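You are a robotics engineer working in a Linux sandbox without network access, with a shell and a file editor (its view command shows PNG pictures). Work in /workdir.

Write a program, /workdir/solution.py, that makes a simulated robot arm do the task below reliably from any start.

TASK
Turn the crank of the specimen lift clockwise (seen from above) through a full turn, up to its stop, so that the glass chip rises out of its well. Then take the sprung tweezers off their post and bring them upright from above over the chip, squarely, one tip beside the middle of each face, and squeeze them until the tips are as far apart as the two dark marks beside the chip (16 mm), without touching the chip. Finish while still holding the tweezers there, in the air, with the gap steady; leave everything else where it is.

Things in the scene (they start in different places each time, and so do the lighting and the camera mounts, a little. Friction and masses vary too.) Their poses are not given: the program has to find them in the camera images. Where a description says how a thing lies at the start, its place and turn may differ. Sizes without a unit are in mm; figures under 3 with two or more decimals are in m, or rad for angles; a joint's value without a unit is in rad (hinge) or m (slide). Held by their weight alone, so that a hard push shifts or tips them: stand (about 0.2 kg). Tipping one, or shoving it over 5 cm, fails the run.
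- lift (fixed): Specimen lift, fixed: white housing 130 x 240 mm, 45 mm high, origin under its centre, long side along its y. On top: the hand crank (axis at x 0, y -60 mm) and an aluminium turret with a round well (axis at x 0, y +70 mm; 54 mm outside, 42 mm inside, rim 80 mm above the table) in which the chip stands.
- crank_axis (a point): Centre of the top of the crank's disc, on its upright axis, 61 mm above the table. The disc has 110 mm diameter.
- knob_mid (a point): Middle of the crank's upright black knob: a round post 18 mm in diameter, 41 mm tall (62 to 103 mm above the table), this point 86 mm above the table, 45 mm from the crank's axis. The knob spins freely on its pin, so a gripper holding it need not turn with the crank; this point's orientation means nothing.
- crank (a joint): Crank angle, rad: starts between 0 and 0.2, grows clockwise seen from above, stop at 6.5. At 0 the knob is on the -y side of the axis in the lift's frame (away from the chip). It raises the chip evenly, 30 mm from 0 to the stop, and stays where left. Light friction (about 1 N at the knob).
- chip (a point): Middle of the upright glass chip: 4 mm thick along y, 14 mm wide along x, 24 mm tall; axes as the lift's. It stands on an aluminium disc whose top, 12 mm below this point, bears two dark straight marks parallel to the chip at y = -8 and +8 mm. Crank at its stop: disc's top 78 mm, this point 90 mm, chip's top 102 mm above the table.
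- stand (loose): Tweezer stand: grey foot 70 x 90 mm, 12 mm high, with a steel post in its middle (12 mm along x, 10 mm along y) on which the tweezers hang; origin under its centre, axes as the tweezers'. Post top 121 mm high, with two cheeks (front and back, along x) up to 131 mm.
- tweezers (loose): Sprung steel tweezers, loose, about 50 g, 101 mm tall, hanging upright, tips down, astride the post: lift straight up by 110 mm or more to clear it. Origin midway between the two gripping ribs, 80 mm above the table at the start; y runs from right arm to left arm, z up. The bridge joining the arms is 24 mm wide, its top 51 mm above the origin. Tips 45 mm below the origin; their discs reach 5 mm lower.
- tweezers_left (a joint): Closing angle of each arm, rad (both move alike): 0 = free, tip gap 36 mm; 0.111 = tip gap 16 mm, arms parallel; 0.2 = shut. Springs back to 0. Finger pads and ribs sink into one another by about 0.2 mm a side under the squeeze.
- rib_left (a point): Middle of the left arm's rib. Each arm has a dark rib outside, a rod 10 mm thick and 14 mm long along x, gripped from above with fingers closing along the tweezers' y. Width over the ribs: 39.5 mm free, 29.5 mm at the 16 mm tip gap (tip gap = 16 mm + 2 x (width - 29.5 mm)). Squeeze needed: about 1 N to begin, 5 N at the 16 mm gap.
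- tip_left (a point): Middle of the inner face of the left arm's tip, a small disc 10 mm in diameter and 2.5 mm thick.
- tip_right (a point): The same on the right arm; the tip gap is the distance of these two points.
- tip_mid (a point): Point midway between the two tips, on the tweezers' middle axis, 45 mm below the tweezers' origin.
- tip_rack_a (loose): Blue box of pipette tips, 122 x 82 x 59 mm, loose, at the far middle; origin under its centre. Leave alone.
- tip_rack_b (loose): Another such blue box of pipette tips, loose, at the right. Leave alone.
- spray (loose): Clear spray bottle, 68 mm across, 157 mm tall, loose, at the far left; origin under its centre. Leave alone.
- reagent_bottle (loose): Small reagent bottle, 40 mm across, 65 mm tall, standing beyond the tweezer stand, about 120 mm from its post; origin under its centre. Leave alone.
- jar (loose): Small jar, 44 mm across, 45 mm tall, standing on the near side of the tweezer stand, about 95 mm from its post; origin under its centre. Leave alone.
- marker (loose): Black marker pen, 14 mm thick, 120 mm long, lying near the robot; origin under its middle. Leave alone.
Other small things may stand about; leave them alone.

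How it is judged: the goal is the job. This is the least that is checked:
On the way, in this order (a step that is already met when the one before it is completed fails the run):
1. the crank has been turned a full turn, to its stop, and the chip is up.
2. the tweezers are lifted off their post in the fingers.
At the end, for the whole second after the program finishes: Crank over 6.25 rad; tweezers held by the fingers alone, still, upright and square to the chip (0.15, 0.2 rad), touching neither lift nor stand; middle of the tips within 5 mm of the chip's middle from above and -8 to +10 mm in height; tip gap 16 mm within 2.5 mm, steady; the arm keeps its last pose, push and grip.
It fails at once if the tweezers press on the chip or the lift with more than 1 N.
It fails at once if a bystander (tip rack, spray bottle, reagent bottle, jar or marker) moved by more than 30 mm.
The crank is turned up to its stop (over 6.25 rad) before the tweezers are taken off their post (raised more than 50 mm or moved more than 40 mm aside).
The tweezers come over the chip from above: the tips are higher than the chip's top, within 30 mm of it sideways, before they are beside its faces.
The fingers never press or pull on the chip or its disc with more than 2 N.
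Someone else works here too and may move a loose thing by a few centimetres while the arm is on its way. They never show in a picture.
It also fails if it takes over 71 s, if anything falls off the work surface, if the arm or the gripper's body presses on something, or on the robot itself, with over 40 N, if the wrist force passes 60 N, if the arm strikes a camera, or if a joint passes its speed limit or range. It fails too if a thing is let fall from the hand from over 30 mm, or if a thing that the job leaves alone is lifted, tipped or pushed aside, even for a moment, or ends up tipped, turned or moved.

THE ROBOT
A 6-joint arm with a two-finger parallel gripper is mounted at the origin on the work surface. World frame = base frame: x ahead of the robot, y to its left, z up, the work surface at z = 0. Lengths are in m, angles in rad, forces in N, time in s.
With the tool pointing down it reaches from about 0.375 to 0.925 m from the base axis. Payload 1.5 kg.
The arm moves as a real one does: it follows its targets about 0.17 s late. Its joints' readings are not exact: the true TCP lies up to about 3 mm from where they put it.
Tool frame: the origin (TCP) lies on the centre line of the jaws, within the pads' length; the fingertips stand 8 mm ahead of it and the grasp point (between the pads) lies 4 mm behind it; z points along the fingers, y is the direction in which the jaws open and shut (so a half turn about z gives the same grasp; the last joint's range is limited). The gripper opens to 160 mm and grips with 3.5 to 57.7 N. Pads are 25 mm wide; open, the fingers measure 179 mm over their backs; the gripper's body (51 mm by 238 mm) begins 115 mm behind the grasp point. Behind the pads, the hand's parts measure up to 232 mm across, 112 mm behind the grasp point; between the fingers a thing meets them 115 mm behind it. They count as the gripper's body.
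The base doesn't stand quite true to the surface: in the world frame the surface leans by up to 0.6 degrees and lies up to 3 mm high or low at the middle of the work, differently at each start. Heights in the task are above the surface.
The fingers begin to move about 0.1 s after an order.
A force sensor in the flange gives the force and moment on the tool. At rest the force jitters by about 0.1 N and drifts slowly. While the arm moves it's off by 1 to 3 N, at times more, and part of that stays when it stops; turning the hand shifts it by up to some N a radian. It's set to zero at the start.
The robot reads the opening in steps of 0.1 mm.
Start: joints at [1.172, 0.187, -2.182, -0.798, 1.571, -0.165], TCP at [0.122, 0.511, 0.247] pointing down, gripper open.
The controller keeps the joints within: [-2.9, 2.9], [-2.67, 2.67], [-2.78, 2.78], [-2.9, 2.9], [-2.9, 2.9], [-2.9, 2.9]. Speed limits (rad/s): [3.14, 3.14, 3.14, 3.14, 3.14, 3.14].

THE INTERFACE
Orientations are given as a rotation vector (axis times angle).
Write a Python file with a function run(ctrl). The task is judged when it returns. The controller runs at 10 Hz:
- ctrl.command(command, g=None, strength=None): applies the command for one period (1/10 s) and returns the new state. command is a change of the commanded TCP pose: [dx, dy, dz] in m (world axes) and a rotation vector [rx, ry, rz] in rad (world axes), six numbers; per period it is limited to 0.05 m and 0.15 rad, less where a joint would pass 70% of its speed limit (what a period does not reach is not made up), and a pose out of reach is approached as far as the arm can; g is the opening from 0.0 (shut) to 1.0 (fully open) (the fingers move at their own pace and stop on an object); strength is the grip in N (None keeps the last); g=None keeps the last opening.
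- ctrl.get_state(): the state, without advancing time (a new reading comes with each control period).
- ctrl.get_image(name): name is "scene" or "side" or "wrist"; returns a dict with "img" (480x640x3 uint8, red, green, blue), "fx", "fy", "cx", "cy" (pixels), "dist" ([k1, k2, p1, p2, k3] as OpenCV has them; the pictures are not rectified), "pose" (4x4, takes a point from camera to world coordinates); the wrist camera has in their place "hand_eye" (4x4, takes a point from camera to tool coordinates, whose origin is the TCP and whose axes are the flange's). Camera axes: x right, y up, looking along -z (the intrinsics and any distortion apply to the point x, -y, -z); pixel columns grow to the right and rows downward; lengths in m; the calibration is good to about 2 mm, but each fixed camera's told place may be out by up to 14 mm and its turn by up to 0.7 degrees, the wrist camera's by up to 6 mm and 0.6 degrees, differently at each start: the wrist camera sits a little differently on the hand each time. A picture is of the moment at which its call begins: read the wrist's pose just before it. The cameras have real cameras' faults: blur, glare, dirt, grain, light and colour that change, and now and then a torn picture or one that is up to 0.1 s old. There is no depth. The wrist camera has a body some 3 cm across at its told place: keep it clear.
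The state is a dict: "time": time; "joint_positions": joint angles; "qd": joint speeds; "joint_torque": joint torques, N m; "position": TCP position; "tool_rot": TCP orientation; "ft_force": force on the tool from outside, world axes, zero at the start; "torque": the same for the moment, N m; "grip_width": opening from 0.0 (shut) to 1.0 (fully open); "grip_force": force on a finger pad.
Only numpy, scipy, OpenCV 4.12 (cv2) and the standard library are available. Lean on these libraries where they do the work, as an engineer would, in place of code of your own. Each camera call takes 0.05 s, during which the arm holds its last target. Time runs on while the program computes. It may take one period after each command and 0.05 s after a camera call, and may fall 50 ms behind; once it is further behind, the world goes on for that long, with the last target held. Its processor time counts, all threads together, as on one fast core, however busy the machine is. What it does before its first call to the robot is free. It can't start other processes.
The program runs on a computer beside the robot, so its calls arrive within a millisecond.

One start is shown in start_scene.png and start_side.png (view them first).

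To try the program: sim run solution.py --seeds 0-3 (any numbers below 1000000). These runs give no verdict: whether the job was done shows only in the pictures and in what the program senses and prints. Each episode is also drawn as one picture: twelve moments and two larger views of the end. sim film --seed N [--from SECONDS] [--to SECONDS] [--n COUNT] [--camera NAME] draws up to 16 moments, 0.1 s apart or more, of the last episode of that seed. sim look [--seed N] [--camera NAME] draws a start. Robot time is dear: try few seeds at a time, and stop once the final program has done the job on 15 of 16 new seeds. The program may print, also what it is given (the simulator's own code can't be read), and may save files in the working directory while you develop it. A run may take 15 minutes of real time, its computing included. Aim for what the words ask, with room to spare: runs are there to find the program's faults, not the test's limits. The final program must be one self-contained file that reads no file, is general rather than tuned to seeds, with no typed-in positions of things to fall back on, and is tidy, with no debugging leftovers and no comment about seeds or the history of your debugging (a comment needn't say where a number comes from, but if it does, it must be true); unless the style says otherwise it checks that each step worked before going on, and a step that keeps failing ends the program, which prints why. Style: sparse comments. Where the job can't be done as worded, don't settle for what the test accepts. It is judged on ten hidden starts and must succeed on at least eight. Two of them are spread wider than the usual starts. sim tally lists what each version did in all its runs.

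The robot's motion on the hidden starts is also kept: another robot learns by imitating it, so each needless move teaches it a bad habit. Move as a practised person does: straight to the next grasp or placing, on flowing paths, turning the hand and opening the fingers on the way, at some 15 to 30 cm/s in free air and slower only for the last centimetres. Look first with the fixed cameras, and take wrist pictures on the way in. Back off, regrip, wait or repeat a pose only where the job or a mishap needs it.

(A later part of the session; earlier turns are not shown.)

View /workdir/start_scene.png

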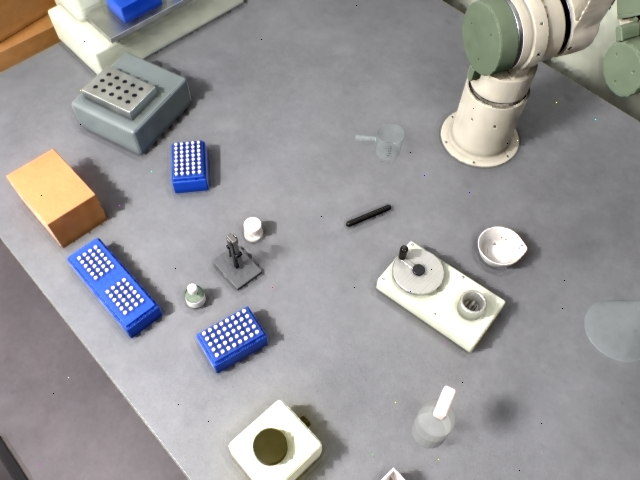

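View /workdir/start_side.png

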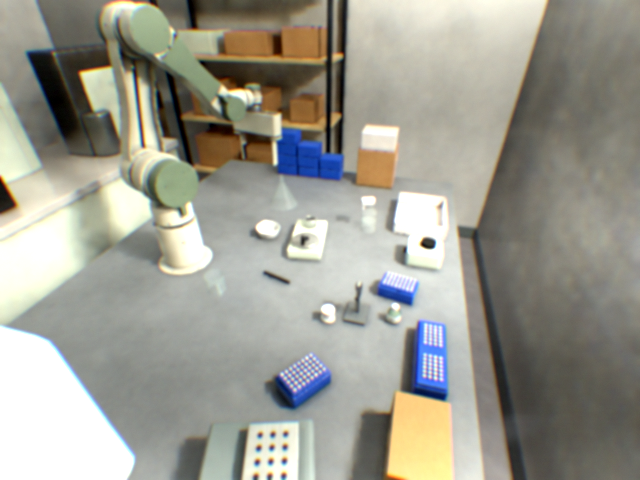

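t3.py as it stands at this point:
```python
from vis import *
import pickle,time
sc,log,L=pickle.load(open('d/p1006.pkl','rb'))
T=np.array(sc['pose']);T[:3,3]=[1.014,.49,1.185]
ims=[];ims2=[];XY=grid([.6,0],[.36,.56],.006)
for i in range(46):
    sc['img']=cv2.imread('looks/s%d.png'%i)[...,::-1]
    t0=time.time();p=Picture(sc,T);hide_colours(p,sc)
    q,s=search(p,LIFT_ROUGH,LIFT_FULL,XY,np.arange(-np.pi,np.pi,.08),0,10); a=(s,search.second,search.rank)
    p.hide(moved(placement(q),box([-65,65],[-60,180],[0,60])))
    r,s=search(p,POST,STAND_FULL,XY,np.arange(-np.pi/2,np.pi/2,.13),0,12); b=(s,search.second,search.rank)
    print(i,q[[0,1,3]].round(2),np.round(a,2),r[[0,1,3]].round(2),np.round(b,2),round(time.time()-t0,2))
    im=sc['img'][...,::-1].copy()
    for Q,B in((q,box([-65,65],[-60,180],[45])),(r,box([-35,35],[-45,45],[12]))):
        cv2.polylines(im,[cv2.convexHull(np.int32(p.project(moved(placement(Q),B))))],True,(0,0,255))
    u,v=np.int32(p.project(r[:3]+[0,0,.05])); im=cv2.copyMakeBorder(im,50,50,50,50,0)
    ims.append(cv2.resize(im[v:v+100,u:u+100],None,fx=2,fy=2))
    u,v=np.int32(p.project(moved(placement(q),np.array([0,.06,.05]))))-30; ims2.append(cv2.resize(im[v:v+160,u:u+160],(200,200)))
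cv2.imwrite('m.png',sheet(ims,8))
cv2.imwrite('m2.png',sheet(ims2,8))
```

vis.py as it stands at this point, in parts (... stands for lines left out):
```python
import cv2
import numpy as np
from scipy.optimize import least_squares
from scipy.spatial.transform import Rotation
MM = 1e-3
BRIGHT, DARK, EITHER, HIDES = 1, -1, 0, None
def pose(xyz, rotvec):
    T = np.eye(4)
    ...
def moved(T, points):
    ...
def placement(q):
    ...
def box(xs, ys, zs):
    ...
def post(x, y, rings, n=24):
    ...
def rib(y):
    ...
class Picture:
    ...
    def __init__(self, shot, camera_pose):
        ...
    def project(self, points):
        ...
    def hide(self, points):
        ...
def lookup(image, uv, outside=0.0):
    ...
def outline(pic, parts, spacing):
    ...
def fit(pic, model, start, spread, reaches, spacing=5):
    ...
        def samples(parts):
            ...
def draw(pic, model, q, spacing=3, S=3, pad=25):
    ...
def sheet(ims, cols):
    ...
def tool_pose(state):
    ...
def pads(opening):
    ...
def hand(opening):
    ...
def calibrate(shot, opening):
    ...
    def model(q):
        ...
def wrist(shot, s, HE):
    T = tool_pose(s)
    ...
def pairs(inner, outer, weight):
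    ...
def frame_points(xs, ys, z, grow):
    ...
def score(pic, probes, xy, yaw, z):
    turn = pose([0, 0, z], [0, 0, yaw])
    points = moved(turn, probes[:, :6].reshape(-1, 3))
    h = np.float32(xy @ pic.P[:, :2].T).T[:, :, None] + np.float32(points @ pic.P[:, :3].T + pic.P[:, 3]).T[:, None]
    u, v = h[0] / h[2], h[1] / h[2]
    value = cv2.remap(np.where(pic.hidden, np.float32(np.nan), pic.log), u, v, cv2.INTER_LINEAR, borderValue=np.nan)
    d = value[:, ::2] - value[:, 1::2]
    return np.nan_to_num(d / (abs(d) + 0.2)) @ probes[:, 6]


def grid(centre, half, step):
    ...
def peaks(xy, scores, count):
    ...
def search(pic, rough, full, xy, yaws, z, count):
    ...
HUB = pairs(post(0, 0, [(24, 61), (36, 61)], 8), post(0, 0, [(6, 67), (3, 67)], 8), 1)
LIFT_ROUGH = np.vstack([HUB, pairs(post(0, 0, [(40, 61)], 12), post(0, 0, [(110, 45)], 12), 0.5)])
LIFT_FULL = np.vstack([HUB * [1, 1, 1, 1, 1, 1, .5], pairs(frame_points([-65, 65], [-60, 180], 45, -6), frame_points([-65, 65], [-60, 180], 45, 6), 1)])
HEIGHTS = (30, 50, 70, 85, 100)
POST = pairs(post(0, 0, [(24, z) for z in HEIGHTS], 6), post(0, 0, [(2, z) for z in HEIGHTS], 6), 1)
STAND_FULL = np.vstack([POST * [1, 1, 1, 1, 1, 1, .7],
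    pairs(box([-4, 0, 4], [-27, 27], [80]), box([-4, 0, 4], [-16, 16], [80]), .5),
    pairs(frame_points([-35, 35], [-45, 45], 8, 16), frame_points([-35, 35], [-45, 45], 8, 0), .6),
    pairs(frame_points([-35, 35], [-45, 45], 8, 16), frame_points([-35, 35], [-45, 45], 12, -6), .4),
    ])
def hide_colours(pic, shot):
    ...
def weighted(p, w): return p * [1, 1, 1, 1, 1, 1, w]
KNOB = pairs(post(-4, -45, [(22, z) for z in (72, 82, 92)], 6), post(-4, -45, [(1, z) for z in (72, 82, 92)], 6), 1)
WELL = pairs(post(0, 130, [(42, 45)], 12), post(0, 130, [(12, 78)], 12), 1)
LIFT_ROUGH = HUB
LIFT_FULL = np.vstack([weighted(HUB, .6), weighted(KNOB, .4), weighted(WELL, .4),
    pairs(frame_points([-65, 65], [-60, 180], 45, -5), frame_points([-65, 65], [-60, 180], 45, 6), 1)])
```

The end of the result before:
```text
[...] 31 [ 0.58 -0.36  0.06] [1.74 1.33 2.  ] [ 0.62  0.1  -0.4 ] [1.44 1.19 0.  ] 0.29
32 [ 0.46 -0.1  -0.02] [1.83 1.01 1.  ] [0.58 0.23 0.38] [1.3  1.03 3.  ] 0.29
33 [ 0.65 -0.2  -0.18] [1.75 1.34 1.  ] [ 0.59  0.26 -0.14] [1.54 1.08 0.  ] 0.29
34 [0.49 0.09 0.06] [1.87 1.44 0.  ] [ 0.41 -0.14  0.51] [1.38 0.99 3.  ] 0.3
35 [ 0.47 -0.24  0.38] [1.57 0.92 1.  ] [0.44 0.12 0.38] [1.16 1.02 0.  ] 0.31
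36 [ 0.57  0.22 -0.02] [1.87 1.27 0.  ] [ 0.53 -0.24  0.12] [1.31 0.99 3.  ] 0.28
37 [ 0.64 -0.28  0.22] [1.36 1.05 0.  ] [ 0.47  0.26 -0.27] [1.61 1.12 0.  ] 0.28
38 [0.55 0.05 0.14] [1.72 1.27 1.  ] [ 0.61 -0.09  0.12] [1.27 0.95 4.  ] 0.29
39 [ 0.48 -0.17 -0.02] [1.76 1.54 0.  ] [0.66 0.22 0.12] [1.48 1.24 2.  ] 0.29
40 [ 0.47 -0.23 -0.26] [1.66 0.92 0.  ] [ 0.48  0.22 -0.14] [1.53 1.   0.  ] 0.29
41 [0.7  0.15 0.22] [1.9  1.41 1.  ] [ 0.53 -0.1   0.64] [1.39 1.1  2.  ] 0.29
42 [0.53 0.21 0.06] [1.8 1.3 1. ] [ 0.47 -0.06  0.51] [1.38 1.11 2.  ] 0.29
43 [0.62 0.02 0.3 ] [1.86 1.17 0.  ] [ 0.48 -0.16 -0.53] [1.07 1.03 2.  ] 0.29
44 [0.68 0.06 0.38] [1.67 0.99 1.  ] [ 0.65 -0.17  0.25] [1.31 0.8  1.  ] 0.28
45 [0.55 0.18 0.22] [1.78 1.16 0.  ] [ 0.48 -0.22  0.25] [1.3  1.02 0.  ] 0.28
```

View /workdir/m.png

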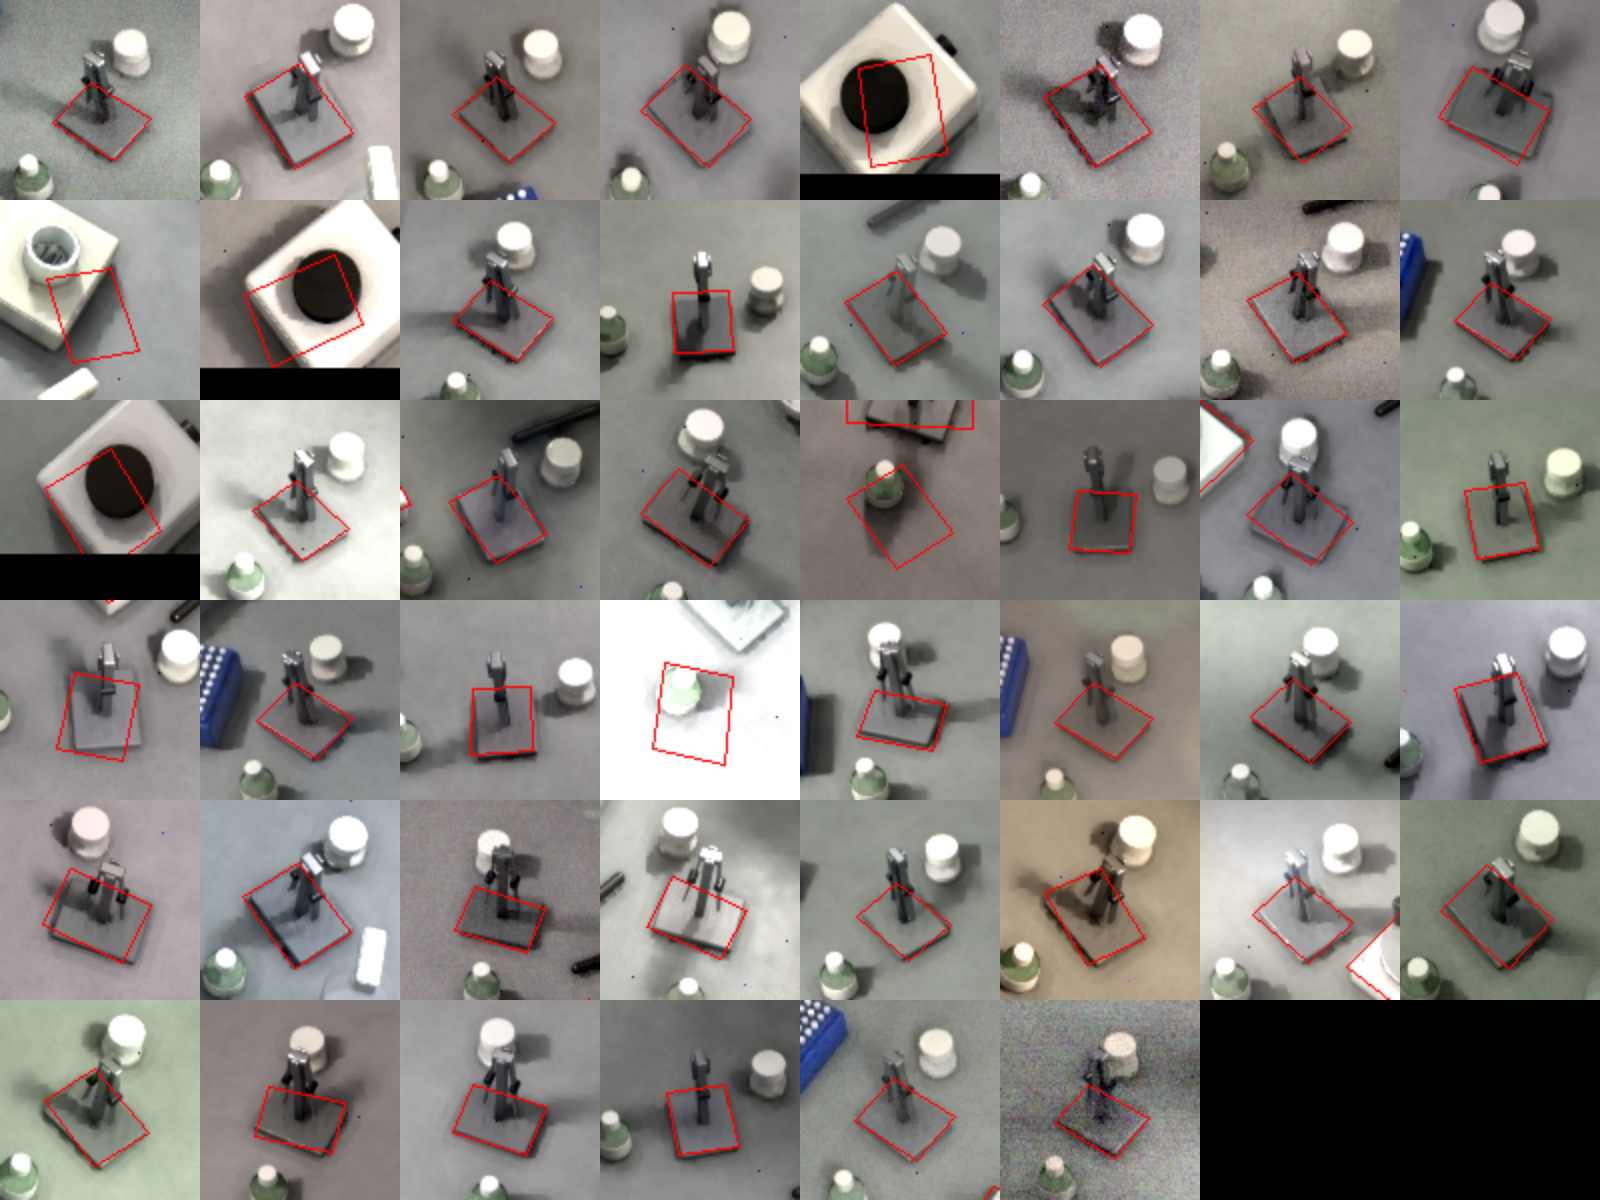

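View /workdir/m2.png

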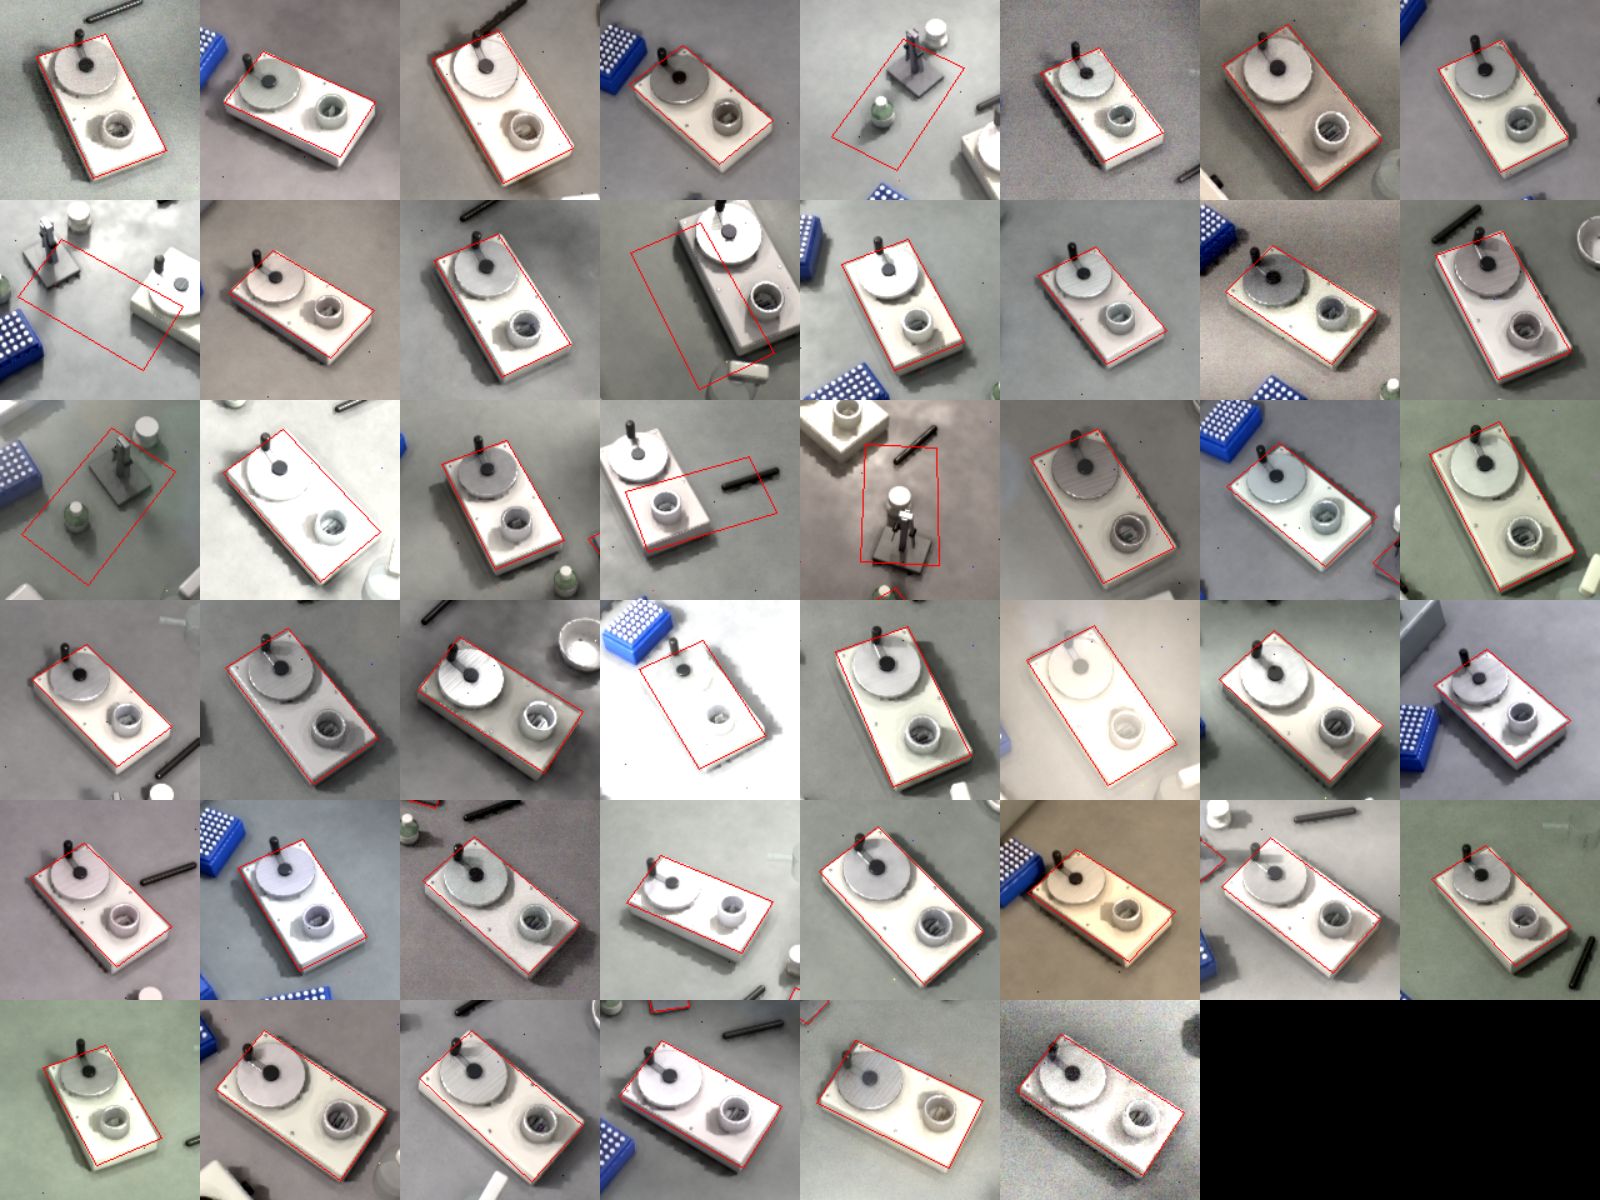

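```bash
cd /workdir; for s in $(seq 46 95); do f=$(sim look --seed $s --camera scene | awk '{print $2}'); mv $f looks/s$s.png; done
cat >> vis.py <<'E'

def hide_colours(pic, shot):
    img = cv2.blur(shot["img"], (9, 9)).astype(np.float32) + 8
    img /= np.median(img[::8, ::8], axis=(0, 1))
    vivid = np.uint8(abs(np.log(img[..., 2] / img[..., 0])) > 0.4) * 255
    vivid = cv2.dilate(cv2.erode(vivid, np.ones((13, 13))), np.ones((17, 17)))
    pic.hidden |= cv2.undistort(vivid, pic.K, np.asarray(shot["dist"]))

def lift_model(q):
    kx, ky = -45 * np.sin(q[6]), -45 * np.cos(q[6])
    T = placement(q)
    return [(moved(T, v), s) for v, s in [(post(kx, ky, [(9, 70), (9, 101), (7, 103)]), DARK), (post(kx, ky, [(9, 62), (9, 70)]), HIDES)] + LIFT_PARTS]
LIFT_PARTS = [(post(0, 0, [(13.1, 62), (13.1, 68)]), DARK), (post(0, 130, [(21.7, 80)]), EITHER), (post(0, 130, [(26.1, 80)]), EITHER),
    (post(0, 130, [(27, 80), (27, 45)]), HIDES), (post(0, 0, [(54.5, 60.5)], 36), EITHER), (box([-65, 65], [-60, 180], [44]), BRIGHT)]
STAND_PARTS = [(box([-4.9, 4.9], [-11.7, 11.7], [131]), EITHER), (box([-10, 10], [-5, 5], [131]), HIDES)]
STAND_PARTS += [(np.vstack([box([-5, 5], [s * 9, s * 12], [130]), box([-4, 4], [s * 13, s * 16], [83])]), HIDES) for s in (1, -1)]
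STAND_PARTS += [(rib(14.75), DARK), (rib(-14.75), DARK), (box([-7, 7], [-5, 5], [131, 12]), HIDES), (box([-34, 34], [-44, 44], [12]), EITHER)]
def stand_model(q):
    T = placement(q)
    return [(moved(T, v), s) for v, s in STAND_PARTS]

def search(pic, rough, full, xy, yaws, z, count):
    found = []
    spots = peaks(xy, score(pic, rough, xy, 0, z), count)
    near = np.vstack([grid(p, 0.006, 0.003) for p in spots])
    table = np.array([score(pic, full, near, yaw, z) for yaw in yaws]).reshape(len(yaws), count, -1)
    for k in range(count):
        i, j = np.unravel_index(table[:, k].argmax(), table[:, k].shape)
        found.append((table[i, k, j], np.array([*near.reshape(count, -1, 2)[k, j], z, yaws[i], 0, 0]), k))
    return sorted(found, key=lambda f: -f[0])
JAR = pairs(post(-95, 0, [(8, 45)], 8), post(-95, 0, [(42, 30)], 8), 1)
STAND_FULL = np.vstack([STAND_FULL, weighted(JAR, .4)])
E
sed -i 's/abs(d) + 0.2/abs(d) + 0.12/' vis.py
cat > t3.py <<'E'
from vis import *
import pickle,time
sc,log,L=pickle.load(open('d/p1006.pkl','rb'))
T=np.array(sc['pose']);T[:3,3]=[1.014,.49,1.185]
ims=[];ims2=[];XY=grid([.58,0],[.3,.5],.005)
for i in range(96):
    sc['img']=cv2.imread('looks/s%d.png'%i)[...,::-1]
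    t0=time.time();p=Picture(sc,T);hide_colours(p,sc)
    C=[]
    for s,q,k in search(p,HUB,LIFT_FULL,XY,np.arange(-np.pi,np.pi,.1),0,12)[:3]:
        q,ok,n=fit(p,lift_model,np.r_[q,.1],[.01,.01,.003,.1,.001,.001,.05],[5,3],3);C.append((s+2*ok,s,ok,k,q))
    C.sort(key=lambda c:-c[0]);q=C[0][-1];a=np.round([c[:4] for c in C[:2]],2).ravel()
    p.hide(moved(placement(q),box([-65,65],[-60,180],[0,60])))
    C=[]
    for s,r,k in search(p,POST,STAND_FULL,XY,np.arange(-np.pi/2,np.pi/2,.13),0,16)[:4]:
        r,ok,n=fit(p,stand_model,r,[.01,.01,.003,.1,.001,.001],[4,3],2);C.append((s+2*ok,s,ok,k,r))
    C.sort(key=lambda c:-c[0]);r=C[0][-1];b=np.round([c[:4] for c in C if c is C[0] or np.hypot(*(c[-1]-r)[:2])>.03][:2],2).ravel()
    print(i,q[[0,1,3]].round(2),a,r[[0,1,3]].round(2),b,round(time.time()-t0,2))
    im=sc['img'][...,::-1].copy()
    for Q,B in((q,box([-65,65],[-60,180],[45])),(r,box([-35,35],[-45,45],[12]))):
        cv2.polylines(im,[cv2.convexHull(np.int32(p.project(moved(placement(Q),B))))],True,(0,0,255))
    u,v=np.int32(p.project(r[:3]+[0,0,.05])); im=cv2.copyMakeBorder(im,50,50,50,50,0)
    ims.append(cv2.resize(im[v:v+100,u:u+100],(140,140)))
    u,v=np.int32(p.project(moved(placement(q),np.array([0,.06,.05]))))-30; ims2.append(cv2.resize(im[v:v+160,u:u+160],(140,140)))
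cv2.imwrite('m.png',sheet(ims,12));cv2.imwrite('m2.png',sheet(ims2,12))
E
python3 t3.py
```

View /workdir/m.png

View /workdir/m2.png

```text
0 [ 0.51  0.08 -0.34] [3.61 1.97 0.82 0.   2.2  1.29 0.46 4.  ] [ 0.59 -0.19  0.32] [ 3.15  1.71  0.72 12.    2.18  1.28  0.45  9.  ] 0.29
1 [ 0.64 -0.24  0.35] [ 3.79  1.99  0.9   1.    2.41  1.33  0.54 11.  ] [0.65 0.22 0.38] [2.56 1.69 0.44 0.   1.87 1.15 0.36 7.  ] 0.26
2 [ 0.51  0.17 -0.26] [3.41 1.99 0.71 1.   1.5  1.18 0.16 0.  ] [ 0.64 -0.11  0.3 ] [2.98 1.92 0.53 1.   1.74 1.14 0.3  6.  ] 0.27
3 [ 0.59 -0.24  0.09] [3.52 1.97 0.77 0.   2.61 1.48 0.56 4.  ] [0.6  0.21 0.35] [2.96 1.85 0.56 0.   2.19 1.35 0.42 5.  ] 0.33
4 [ 0.53 -0.13 -1.16] [ 1.58  1.06  0.26  6.    1.4   1.08  0.16 11.  ] [ 0.82  0.07 -1.3 ] [2.68 1.43 0.63 1.   1.96 1.3  0.33 6.  ] 0.29
5 [ 0.42 -0.27 -0.17] [3.85 2.   0.92 1.   1.79 1.25 0.27 6.  ] [0.62 0.19 0.21] [3.08 1.92 0.58 0.   1.93 1.31 0.31 1.  ] 0.27
6 [ 0.64  0.18 -0.06] [3.74 2.02 0.86 0.   2.3  1.4  0.45 6.  ] [ 0.56 -0.08  0.23] [2.58 1.77 0.4  0.   1.96 1.3  0.33 1.  ] 0.27
7 [ 0.6  -0.16 -0.18] [3.72 1.99 0.87 0.   2.66 1.71 0.47 9.  ] [ 0.5   0.29 -1.3 ] [ 2.31  1.44  0.43 13.    2.09  1.57  0.26  4.  ] 0.27
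8 [ 0.66 -0.02 -1.52] [ 1.53  1.12  0.21  4.    1.47  1.08  0.19 10.  ] [0.52 0.35 1.5 ] [ 2.31  1.38  0.47  1.    1.86  1.25  0.31 11.  ] 0.27
9 [ 0.52 -0.28  0.19] [3.74 1.98 0.88 1.   1.58 1.16 0.21 7.  ] [0.55 0.2  0.86] [2.67 1.73 0.47 3.   1.76 1.24 0.26 2.  ] 0.27
10 [ 0.47  0.09 -0.26] [3.83 1.99 0.92 0.   2.61 1.45 0.58 3.  ] [ 0.61 -0.14  0.63] [2.77 1.82 0.48 0.   2.45 1.36 0.54 2.  ] 0.27
11 [0.64 0.3  2.82] [1.59 1.19 0.2  8.   1.5  1.13 0.18 0.  ] [ 0.42 -0.22 -0.64] [2.79 1.38 0.7  4.   1.94 1.24 0.35 5.  ] 0.28
12 [ 0.61 -0.17 -0.25] [2.96 1.87 0.55 1.   2.34 1.58 0.38 7.  ] [0.5  0.15 0.36] [2.48 1.68 0.4  2.   1.72 1.11 0.3  1.  ] 0.28
13 [ 0.53 -0.28 -0.13] [3.01 1.85 0.58 1.   1.23 0.98 0.13 9.  ] [0.62 0.19 0.16] [2.84 1.89 0.48 0.   1.83 1.21 0.31 6.  ] 0.29
14 [ 0.63 -0.19  0.24] [3.62 1.89 0.87 1.   2.23 1.46 0.39 8.  ] [0.49 0.1  0.36] [2.75 1.75 0.5  0.   2.21 1.42 0.4  2.  ] 0.28
15 [ 0.45  0.17 -0.32] [3.9  2.02 0.94 0.   2.92 1.63 0.64 4.  ] [ 0.54 -0.22  0.76] [2.69 1.79 0.45 2.   2.19 1.28 0.46 1.  ] 0.28
16 [ 0.58  0.18 -1.35] [ 1.47  1.03  0.22  3.    1.29  0.94  0.17 10.  ] [0.72 0.1  0.78] [1.98 1.22 0.38 4.   1.66 1.14 0.26 5.  ] 0.28
17 [ 0.61  0.11 -0.09] [2.72 1.76 0.48 1.   1.53 1.14 0.19 0.  ] [ 0.45 -0.09  0.06] [3.29 1.89 0.7  0.   1.67 1.31 0.18 6.  ] 0.28
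18 [ 0.56 -0.17 -0.27] [2.95 1.91 0.52 1.   2.4  1.55 0.43 8.  ] [ 0.47  0.09 -0.06] [2.63 1.56 0.54 1.   1.47 1.06 0.2  8.  ] 0.28
19 [ 0.54 -0.21 -0.28] [ 3.17  1.87  0.65 10.    2.2   1.5   0.35  9.  ] [0.46 0.28 0.56] [2.85 1.88 0.49 2.   2.11 1.33 0.39 5.  ] 0.27
20 [ 0.34 -0.02 -1.93] [1.57 1.12 0.22 7.   1.52 1.22 0.15 0.  ] [0.53 0.11 0.86] [2.38 1.51 0.43 1.   1.89 1.27 0.31 2.  ] 0.28
21 [ 0.52  0.18 -0.24] [3.69 1.93 0.88 0.   1.75 0.97 0.39 6.  ] [ 0.52 -0.26  0.13] [2.55 1.62 0.47 4.   1.98 1.22 0.38 1.  ] 0.29
22 [ 0.66 -0.19  0.08] [3.32 1.89 0.72 0.   2.49 1.43 0.53 5.  ] [0.59 0.07 0.69] [2.77 1.65 0.56 5.   2.01 1.27 0.37 6.  ] 0.28
23 [ 0.64  0.22 -0.28] [ 3.34  2.02  0.66  1.    2.67  1.56  0.56 10.  ] [ 0.57 -0.08 -0.22] [2.87 1.6  0.64 4.   1.79 1.24 0.28 7.  ] 0.29
24 [ 0.47 -0.15 -0.01] [3.84 1.99 0.93 0.   2.1  1.11 0.5  8.  ] [ 0.62  0.11 -0.18] [2.36 1.52 0.42 0.   1.6  1.12 0.24 6.  ] 0.27
25 [ 0.6   0.13 -0.13] [3.23 1.93 0.65 0.   2.31 1.59 0.36 7.  ] [ 0.61 -0.27  0.43] [2.75 1.71 0.52 2.   2.16 1.24 0.46 3.  ] 0.27
26 [0.46 0.2  0.18] [3.5  1.75 0.88 1.   1.7  1.1  0.3  4.  ] [ 0.59 -0.17 -0.02] [2.32 1.54 0.39 2.   1.86 1.27 0.29 3.  ] 0.29
27 [ 0.63 -0.22 -0.14] [2.45 1.5  0.47 0.   1.57 0.96 0.3  1.  ] [ 0.39  0.3  -1.54] [1.91 1.16 0.37 2.   1.9  1.19 0.36 5.  ] 0.28
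28 [ 0.61  0.15 -0.31] [3.51 2.08 0.72 0.   2.33 1.6  0.36 8.  ] [ 0.58 -0.27  1.12] [2.34 1.51 0.41 5.   1.75 1.25 0.25 6.  ] 0.29
29 [ 0.61  0.16 -0.16] [3.03 1.54 0.74 5.   1.51 0.98 0.27 0.  ] [ 0.57 -0.23  0.29] [3.12 1.44 0.84 8.   1.69 1.09 0.3  2.  ] 0.29
30 [0.59 0.16 0.08] [3.77 2.02 0.87 2.   2.62 1.48 0.57 8.  ] [ 0.51 -0.07  0.14] [3.05 1.63 0.71 8.   1.81 1.35 0.23 7.  ] 0.29
31 [ 0.58 -0.36  0.06] [3.22 1.88 0.67 2.   2.57 1.48 0.55 5.  ] [ 0.62  0.1  -0.06] [2.57 1.72 0.42 1.   1.83 1.17 0.33 4.  ] 0.28
32 [ 0.45 -0.1  -0.07] [3.77 1.99 0.89 1.   1.52 1.05 0.24 9.  ] [ 0.6   0.23 -1.05] [ 2.76  1.57  0.6   2.    2.35  1.3   0.52 10.  ] 0.28
33 [ 0.65 -0.2  -0.15] [3.26 1.93 0.66 1.   2.4  1.5  0.45 6.  ] [0.59 0.26 0.06] [ 3.16  1.91  0.62  0.    1.85  1.16  0.34 13.  ] 0.28
34 [0.49 0.09 0.09] [3.69 2.03 0.83 0.   2.84 1.56 0.64 7.  ] [ 0.41 -0.14  0.84] [3.02 1.8  0.61 4.   2.1  1.26 0.42 5.  ] 0.29
35 [ 0.47 -0.24  0.36] [3.45 1.76 0.84 1.   2.19 1.04 0.58 9.  ] [0.45 0.12 0.88] [ 2.39  1.4   0.49  2.    1.42  1.11  0.16 10.  ] 0.27
36 [ 0.56  0.21 -0.02] [3.59 2.02 0.79 0.   2.4  1.4  0.5  4.  ] [ 0.54 -0.24  0.33] [2.4  1.57 0.42 1.   1.75 1.13 0.31 0.  ] 0.27
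37 [ 0.63 -0.28  0.18] [ 3.03  1.91  0.56  0.    1.98  1.16  0.41 11.  ] [ 0.46  0.26 -0.39] [2.79 1.77 0.51 0.   2.02 1.35 0.34 5.  ] 0.35
38 [0.55 0.04 0.14] [3.63 1.92 0.85 1.   2.61 1.48 0.56 2.  ] [ 0.61 -0.1   0.19] [2.74 1.61 0.57 3.   2.43 1.25 0.59 6.  ] 0.28
39 [ 0.48 -0.17 -0.06] [3.35 1.94 0.71 0.   2.44 1.75 0.35 8.  ] [0.67 0.22 0.35] [2.65 1.83 0.41 2.   2.   1.38 0.31 3.  ] 0.27
40 [ 0.47 -0.23 -0.31] [ 3.07  1.81  0.63  0.    1.34  1.01  0.16 11.  ] [ 0.48  0.22 -0.25] [2.68 1.75 0.47 0.   2.31 1.29 0.51 2.  ] 0.27
41 [0.7  0.15 0.24] [3.88 2.04 0.92 1.   2.83 1.6  0.61 9.  ] [ 0.54 -0.1   0.92] [ 2.51  1.74  0.39  4.    1.75  1.3   0.23 11.  ] 0.27
42 [0.53 0.21 0.1 ] [3.84 1.98 0.93 2.   2.48 1.48 0.5  5.  ] [ 0.47 -0.06  0.66] [ 2.81  1.62  0.59 14.    1.71  1.22  0.25  4.  ] 0.3
43 [0.61 0.01 0.29] [3.82 1.96 0.93 0.   1.84 1.29 0.28 3.  ] [ 0.49 -0.15 -0.05] [2.58 1.55 0.52 0.   1.96 1.27 0.34 1.  ] 0.27
44 [0.67 0.05 0.35] [3.23 1.86 0.68 1.   1.79 1.15 0.32 9.  ] [ 0.65 -0.17  0.33] [2.99 1.76 0.61 1.   1.47 1.04 0.21 0.  ] 0.28
45 [0.54 0.18 0.2 ] [3.57 1.91 0.83 0.   2.61 1.4  0.6  7.  ] [ 0.48 -0.22  0.62] [2.59 1.7  0.44 1.   2.45 1.28 0.59 4.  ] 0.29
46 [0.58 0.23 0.04] [3.74 1.92 0.91 1.   2.13 1.39 0.37 6.  ] [ 0.51 -0.18  0.08] [2.99 1.83 0.58 0.   2.15 1.44 0.35 2.  ] 0.29
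47 [ 0.45  0.15 -0.26] [3.57 2.07 0.75 0.   1.41 1.05 0.18 7.  ] [ 0.68 -0.08  1.4 ] [2.06 1.28 0.39 9.   1.85 1.09 0.38 1.  ] 0.3
48 [0.47 0.11 0.14] [3.06 1.84 0.61 0.   1.59 1.07 0.26 5.  ] [ 0.59 -0.1   0.14] [3.15 1.82 0.67 2.   2.16 1.3  0.43 3.  ] 0.27
49 [0.53 0.25 0.06] [3.3  2.   0.65 0.   1.75 1.29 0.23 7.  ] [ 0.54 -0.14  0.55] [ 2.53  1.54  0.49  2.    2.03  1.24  0.4  11.  ] 0.27
50 [0.61 0.27 0.29] [3.8  2.02 0.89 1.   2.17 1.33 0.42 7.  ] [ 0.62 -0.04  0.05] [2.51 1.52 0.49 1.   2.12 1.5  0.31 4.  ] 0.27
51 [ 0.5  -0.13 -0.16] [3.68 1.85 0.92 1.   1.68 1.15 0.27 6.  ] [0.58 0.22 0.96] [2.47 1.56 0.46 3.   2.31 1.29 0.51 9.  ] 0.27
52 [0.46 0.32 1.44] [1.48 1.16 0.16 5.   1.46 1.06 0.2  9.  ] [0.77 0.01 1.14] [ 2.21  1.29  0.46  3.    2.14  1.25  0.44 12.  ] 0.28
53 [ 0.44 -0.32  0.33] [ 3.51  1.94  0.79  0.    1.78  1.38  0.2  11.  ] [0.55 0.19 0.38] [ 3.    1.67  0.67  5.    2.42  1.4   0.51 10.  ] 0.28
54 [ 0.57 -0.29  0.13] [ 3.53  1.87  0.83  2.    2.73  1.53  0.6  11.  ] [0.46 0.12 0.29] [2.83 1.73 0.55 0.   1.72 1.2  0.26 3.  ] 0.28
55 [ 0.48 -0.18 -0.17] [ 2.96  1.85  0.56  0.    2.42  1.39  0.51 10.  ] [0.67 0.31 0.83] [2.69 1.78 0.46 6.   2.36 1.34 0.51 9.  ] 0.29
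56 [0.5  0.18 0.17] [3.15 1.48 0.84 7.   1.21 0.84 0.18 3.  ] [ 0.58 -0.16  0.22] [2.48 1.55 0.46 4.   2.46 1.39 0.54 1.  ] 0.28
57 [ 0.62  0.03 -0.14] [3.02 1.97 0.53 0.   2.11 1.29 0.41 6.  ] [ 0.58 -0.2   0.23] [2.63 1.78 0.43 1.   1.05 1.02 0.01 3.  ] 0.28
58 [ 0.56 -0.15 -0.21] [3.01 1.83 0.59 1.   2.37 1.51 0.43 7.  ] [ 0.58  0.15 -0.03] [3.05 2.   0.53 0.   2.29 1.31 0.49 1.  ] 0.27
59 [ 0.39 -0.33 -0.06] [ 3.25  1.84  0.7   0.    2.55  1.53  0.51 10.  ] [0.48 0.14 0.58] [ 2.47  1.44  0.51  1.    1.88  1.14  0.37 14.  ] 0.29
60 [ 0.6  -0.15 -2.81] [ 1.63  1.17  0.23 11.    1.5   1.08  0.21  9.  ] [0.57 0.28 0.73] [2.72 1.86 0.43 1.   2.23 1.39 0.42 9.  ] 0.28
61 [ 0.63 -0.06  0.17] [2.96 1.77 0.6  1.   1.44 0.98 0.23 9.  ] [ 0.47  0.22 -0.52] [1.87 1.31 0.28 7.   1.65 1.08 0.28 9.  ] 0.27
62 [ 0.44 -0.21 -0.13] [3.65 1.94 0.85 0.   2.62 1.56 0.53 6.  ] [ 0.7   0.31 -0.67] [1.87 1.26 0.31 3.   1.86 1.38 0.24 1.  ] 0.28
63 [ 0.63 -0.15 -0.03] [ 3.34  1.77  0.78 11.    1.37  1.    0.18  1.  ] [ 0.56  0.18 -0.06] [2.99 1.8  0.59 1.   2.15 1.17 0.49 5.  ] 0.28
64 [ 0.44 -0.13 -0.14] [3.15 1.89 0.63 0.   2.22 1.21 0.51 5.  ] [0.48 0.27 0.36] [2.7  1.72 0.49 4.   2.21 1.38 0.41 2.  ] 0.28
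65 [ 0.6  -0.31 -0.22] [ 2.75  1.5   0.62 11.    1.34  1.02  0.16  7.  ] [0.51 0.29 0.95] [ 2.24  1.43  0.41  1.    1.9   1.22  0.34 13.  ] 0.28
66 [ 0.59 -0.31  0.09] [3.64 1.89 0.88 0.   2.79 1.57 0.61 9.  ] [0.52 0.07 1.58] [2.57 1.37 0.6  0.   1.74 1.11 0.32 7.  ] 0.31
67 [ 0.54 -0.24 -0.15] [3.36 1.9  0.73 1.   2.19 1.38 0.41 5.  ] [0.52 0.2  0.71] [2.72 1.7  0.51 3.   2.28 1.26 0.51 4.  ] 0.28
68 [0.48 0.1  0.1 ] [ 3.15  1.68  0.74 11.    2.18  1.12  0.53  8.  ] [ 0.62 -0.15  0.  ] [ 2.31  1.34  0.49  1.    1.81  1.06  0.38 12.  ] 0.29
69 [0.59 0.12 0.2 ] [3.64 2.01 0.82 0.   2.49 1.52 0.49 5.  ] [ 0.51 -0.15 -0.01] [2.67 1.7  0.48 1.   2.27 1.29 0.49 3.  ] 0.27
70 [ 0.59  0.04 -2.96] [1.46 1.05 0.21 4.   1.4  0.9  0.25 2.  ] [ 0.48 -0.13 -0.52] [ 2.74  1.21  0.77  2.    1.76  1.16  0.3  13.  ] 0.27
71 [0.63 0.13 0.08] [3.4  1.87 0.77 0.   1.32 0.99 0.16 1.  ] [ 0.64 -0.24  0.02] [2.98 1.64 0.67 2.   1.96 1.1  0.43 9.  ] 0.28
72 [ 0.52 -0.23 -0.29] [3.67 1.99 0.84 0.   2.75 1.66 0.54 6.  ] [ 0.62  0.05 -0.28] [2.95 1.75 0.6  3.   1.8  1.2  0.3  5.  ] 0.27
73 [ 0.44 -0.26  0.29] [3.43 1.79 0.82 1.   2.43 1.43 0.5  9.  ] [ 0.61  0.31 -1.49] [2.58 1.68 0.45 4.   1.98 1.41 0.28 6.  ] 0.27
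74 [ 0.5  -0.24  0.13] [3.37 1.88 0.75 0.   2.25 1.13 0.56 4.  ] [0.67 0.24 0.84] [2.19 1.49 0.35 5.   1.9  1.15 0.37 7.  ] 0.28
75 [0.55 0.09 0.2 ] [3.32 1.53 0.89 5.   1.34 1.   0.17 0.  ] [ 0.5  -0.15  0.61] [2.42 1.46 0.48 4.   1.72 1.31 0.21 2.  ] 0.27
76 [0.55 0.27 0.19] [ 3.79  1.95  0.92  5.    2.42  1.22  0.6  10.  ] [ 0.43 -0.15  0.32] [2.76 1.47 0.64 0.   1.67 1.26 0.21 7.  ] 0.28
77 [ 0.53 -0.31 -0.07] [3.58 1.9  0.84 1.   1.54 1.14 0.2  9.  ] [ 0.5   0.22 -0.26] [2.84 1.76 0.54 0.   1.74 1.4  0.17 4.  ] 0.28
78 [ 0.65 -0.19  0.27] [3.22 1.92 0.65 1.   1.73 1.09 0.32 9.  ] [ 0.62  0.16 -0.18] [2.78 1.79 0.49 0.   1.71 1.26 0.22 5.  ] 0.28
79 [ 0.63 -0.12 -0.31] [3.16 1.86 0.65 0.   2.51 1.45 0.53 8.  ] [0.6  0.25 0.32] [2.99 1.9  0.54 2.   1.81 1.29 0.26 1.  ] 0.28
80 [ 0.63 -0.2   0.02] [ 2.87  1.78  0.55  2.    2.2   1.45  0.38 10.  ] [0.77 0.09 0.76] [2.4  1.44 0.48 5.   1.96 1.35 0.3  3.  ] 0.28
81 [ 0.63 -0.09  0.16] [ 2.59  1.73  0.43  1.    1.77  1.18  0.3  11.  ] [0.48 0.24 0.56] [2.61 1.6  0.51 0.   2.28 1.52 0.38 5.  ] 0.27
82 [ 0.61 -0.09  0.4 ] [3.26 1.92 0.67 1.   2.31 1.44 0.44 6.  ] [0.61 0.26 0.11] [2.97 1.85 0.56 0.   1.71 1.28 0.22 5.  ] 0.29
83 [ 0.57  0.11 -0.12] [3.25 1.46 0.9  1.   1.18 0.94 0.12 5.  ] [ 0.61 -0.08  0.6 ] [2.59 1.44 0.58 7.   2.07 1.17 0.45 1.  ] 0.27
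84 [0.63 0.2  0.34] [3.49 1.98 0.75 1.   2.33 1.52 0.4  3.  ] [ 0.6  -0.06  0.32] [2.79 1.79 0.5  0.   1.71 1.15 0.28 4.  ] 0.27
85 [ 0.56 -0.18 -0.02] [3.72 1.92 0.9  2.   2.7  1.59 0.55 7.  ] [ 0.44  0.27 -1.09] [2.44 1.4  0.52 3.   1.69 1.18 0.26 7.  ] 0.28
86 [ 0.53  0.22 -0.05] [3.38 1.88 0.75 1.   1.52 1.18 0.17 9.  ] [ 0.53 -0.03  0.16] [3.06 1.7  0.68 0.   2.16 1.35 0.41 3.  ] 0.28
87 [ 0.54 -0.34 -0.01] [ 3.85  1.93  0.96  1.    1.32  1.04  0.14 11.  ] [ 0.45  0.15 -0.22] [2.72 1.65 0.54 0.   2.06 1.4  0.33 2.  ] 0.28
88 [ 0.52 -0.25  0.17] [3.67 1.91 0.88 0.   2.95 1.72 0.62 4.  ] [0.57 0.09 0.  ] [3.2  1.68 0.76 0.   1.91 1.13 0.39 2.  ] 0.28
89 [ 0.47 -0.22 -0.29] [3.28 1.88 0.7  1.   2.13 1.19 0.47 9.  ] [0.53 0.28 0.46] [2.42 1.55 0.43 5.   1.7  1.22 0.24 3.  ] 0.34
90 [ 0.48  0.23 -0.  ] [3.81 1.93 0.94 4.   1.7  1.24 0.23 7.  ] [ 0.57 -0.27  0.19] [2.63 1.77 0.43 1.   1.81 1.28 0.27 3.  ] 0.32
91 [ 0.58  0.1  -0.11] [3.44 1.84 0.8  4.   2.26 1.22 0.52 2.  ] [ 0.54 -0.15  0.28] [3.33 1.53 0.9  7.   1.65 1.17 0.24 4.  ] 0.3
92 [ 0.5  -0.25 -0.14] [3.11 1.93 0.59 0.   2.47 1.52 0.48 7.  ] [ 0.5   0.22 -0.35] [2.99 1.86 0.57 1.   1.63 1.11 0.26 5.  ] 0.3
93 [ 0.44 -0.26 -0.07] [3.73 1.92 0.91 0.   2.63 1.48 0.57 7.  ] [ 0.64  0.25 -0.05] [2.85 1.91 0.47 0.   1.91 1.   0.46 3.  ] 0.28
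94 [ 0.47 -0.13 -0.32] [3.31 1.88 0.71 1.   2.33 1.48 0.42 7.  ] [0.63 0.15 0.19] [ 2.7   1.74  0.48  0.    1.71  1.18  0.27 12.  ] 0.28
95 [ 0.43  0.03 -1.74] [1.39 1.01 0.19 5.   1.29 0.95 0.17 4.  ] [ 0.68  0.25 -1.18] [2.27 1.51 0.38 3.   2.25 1.2  0.52 1.  ] 0.28
```

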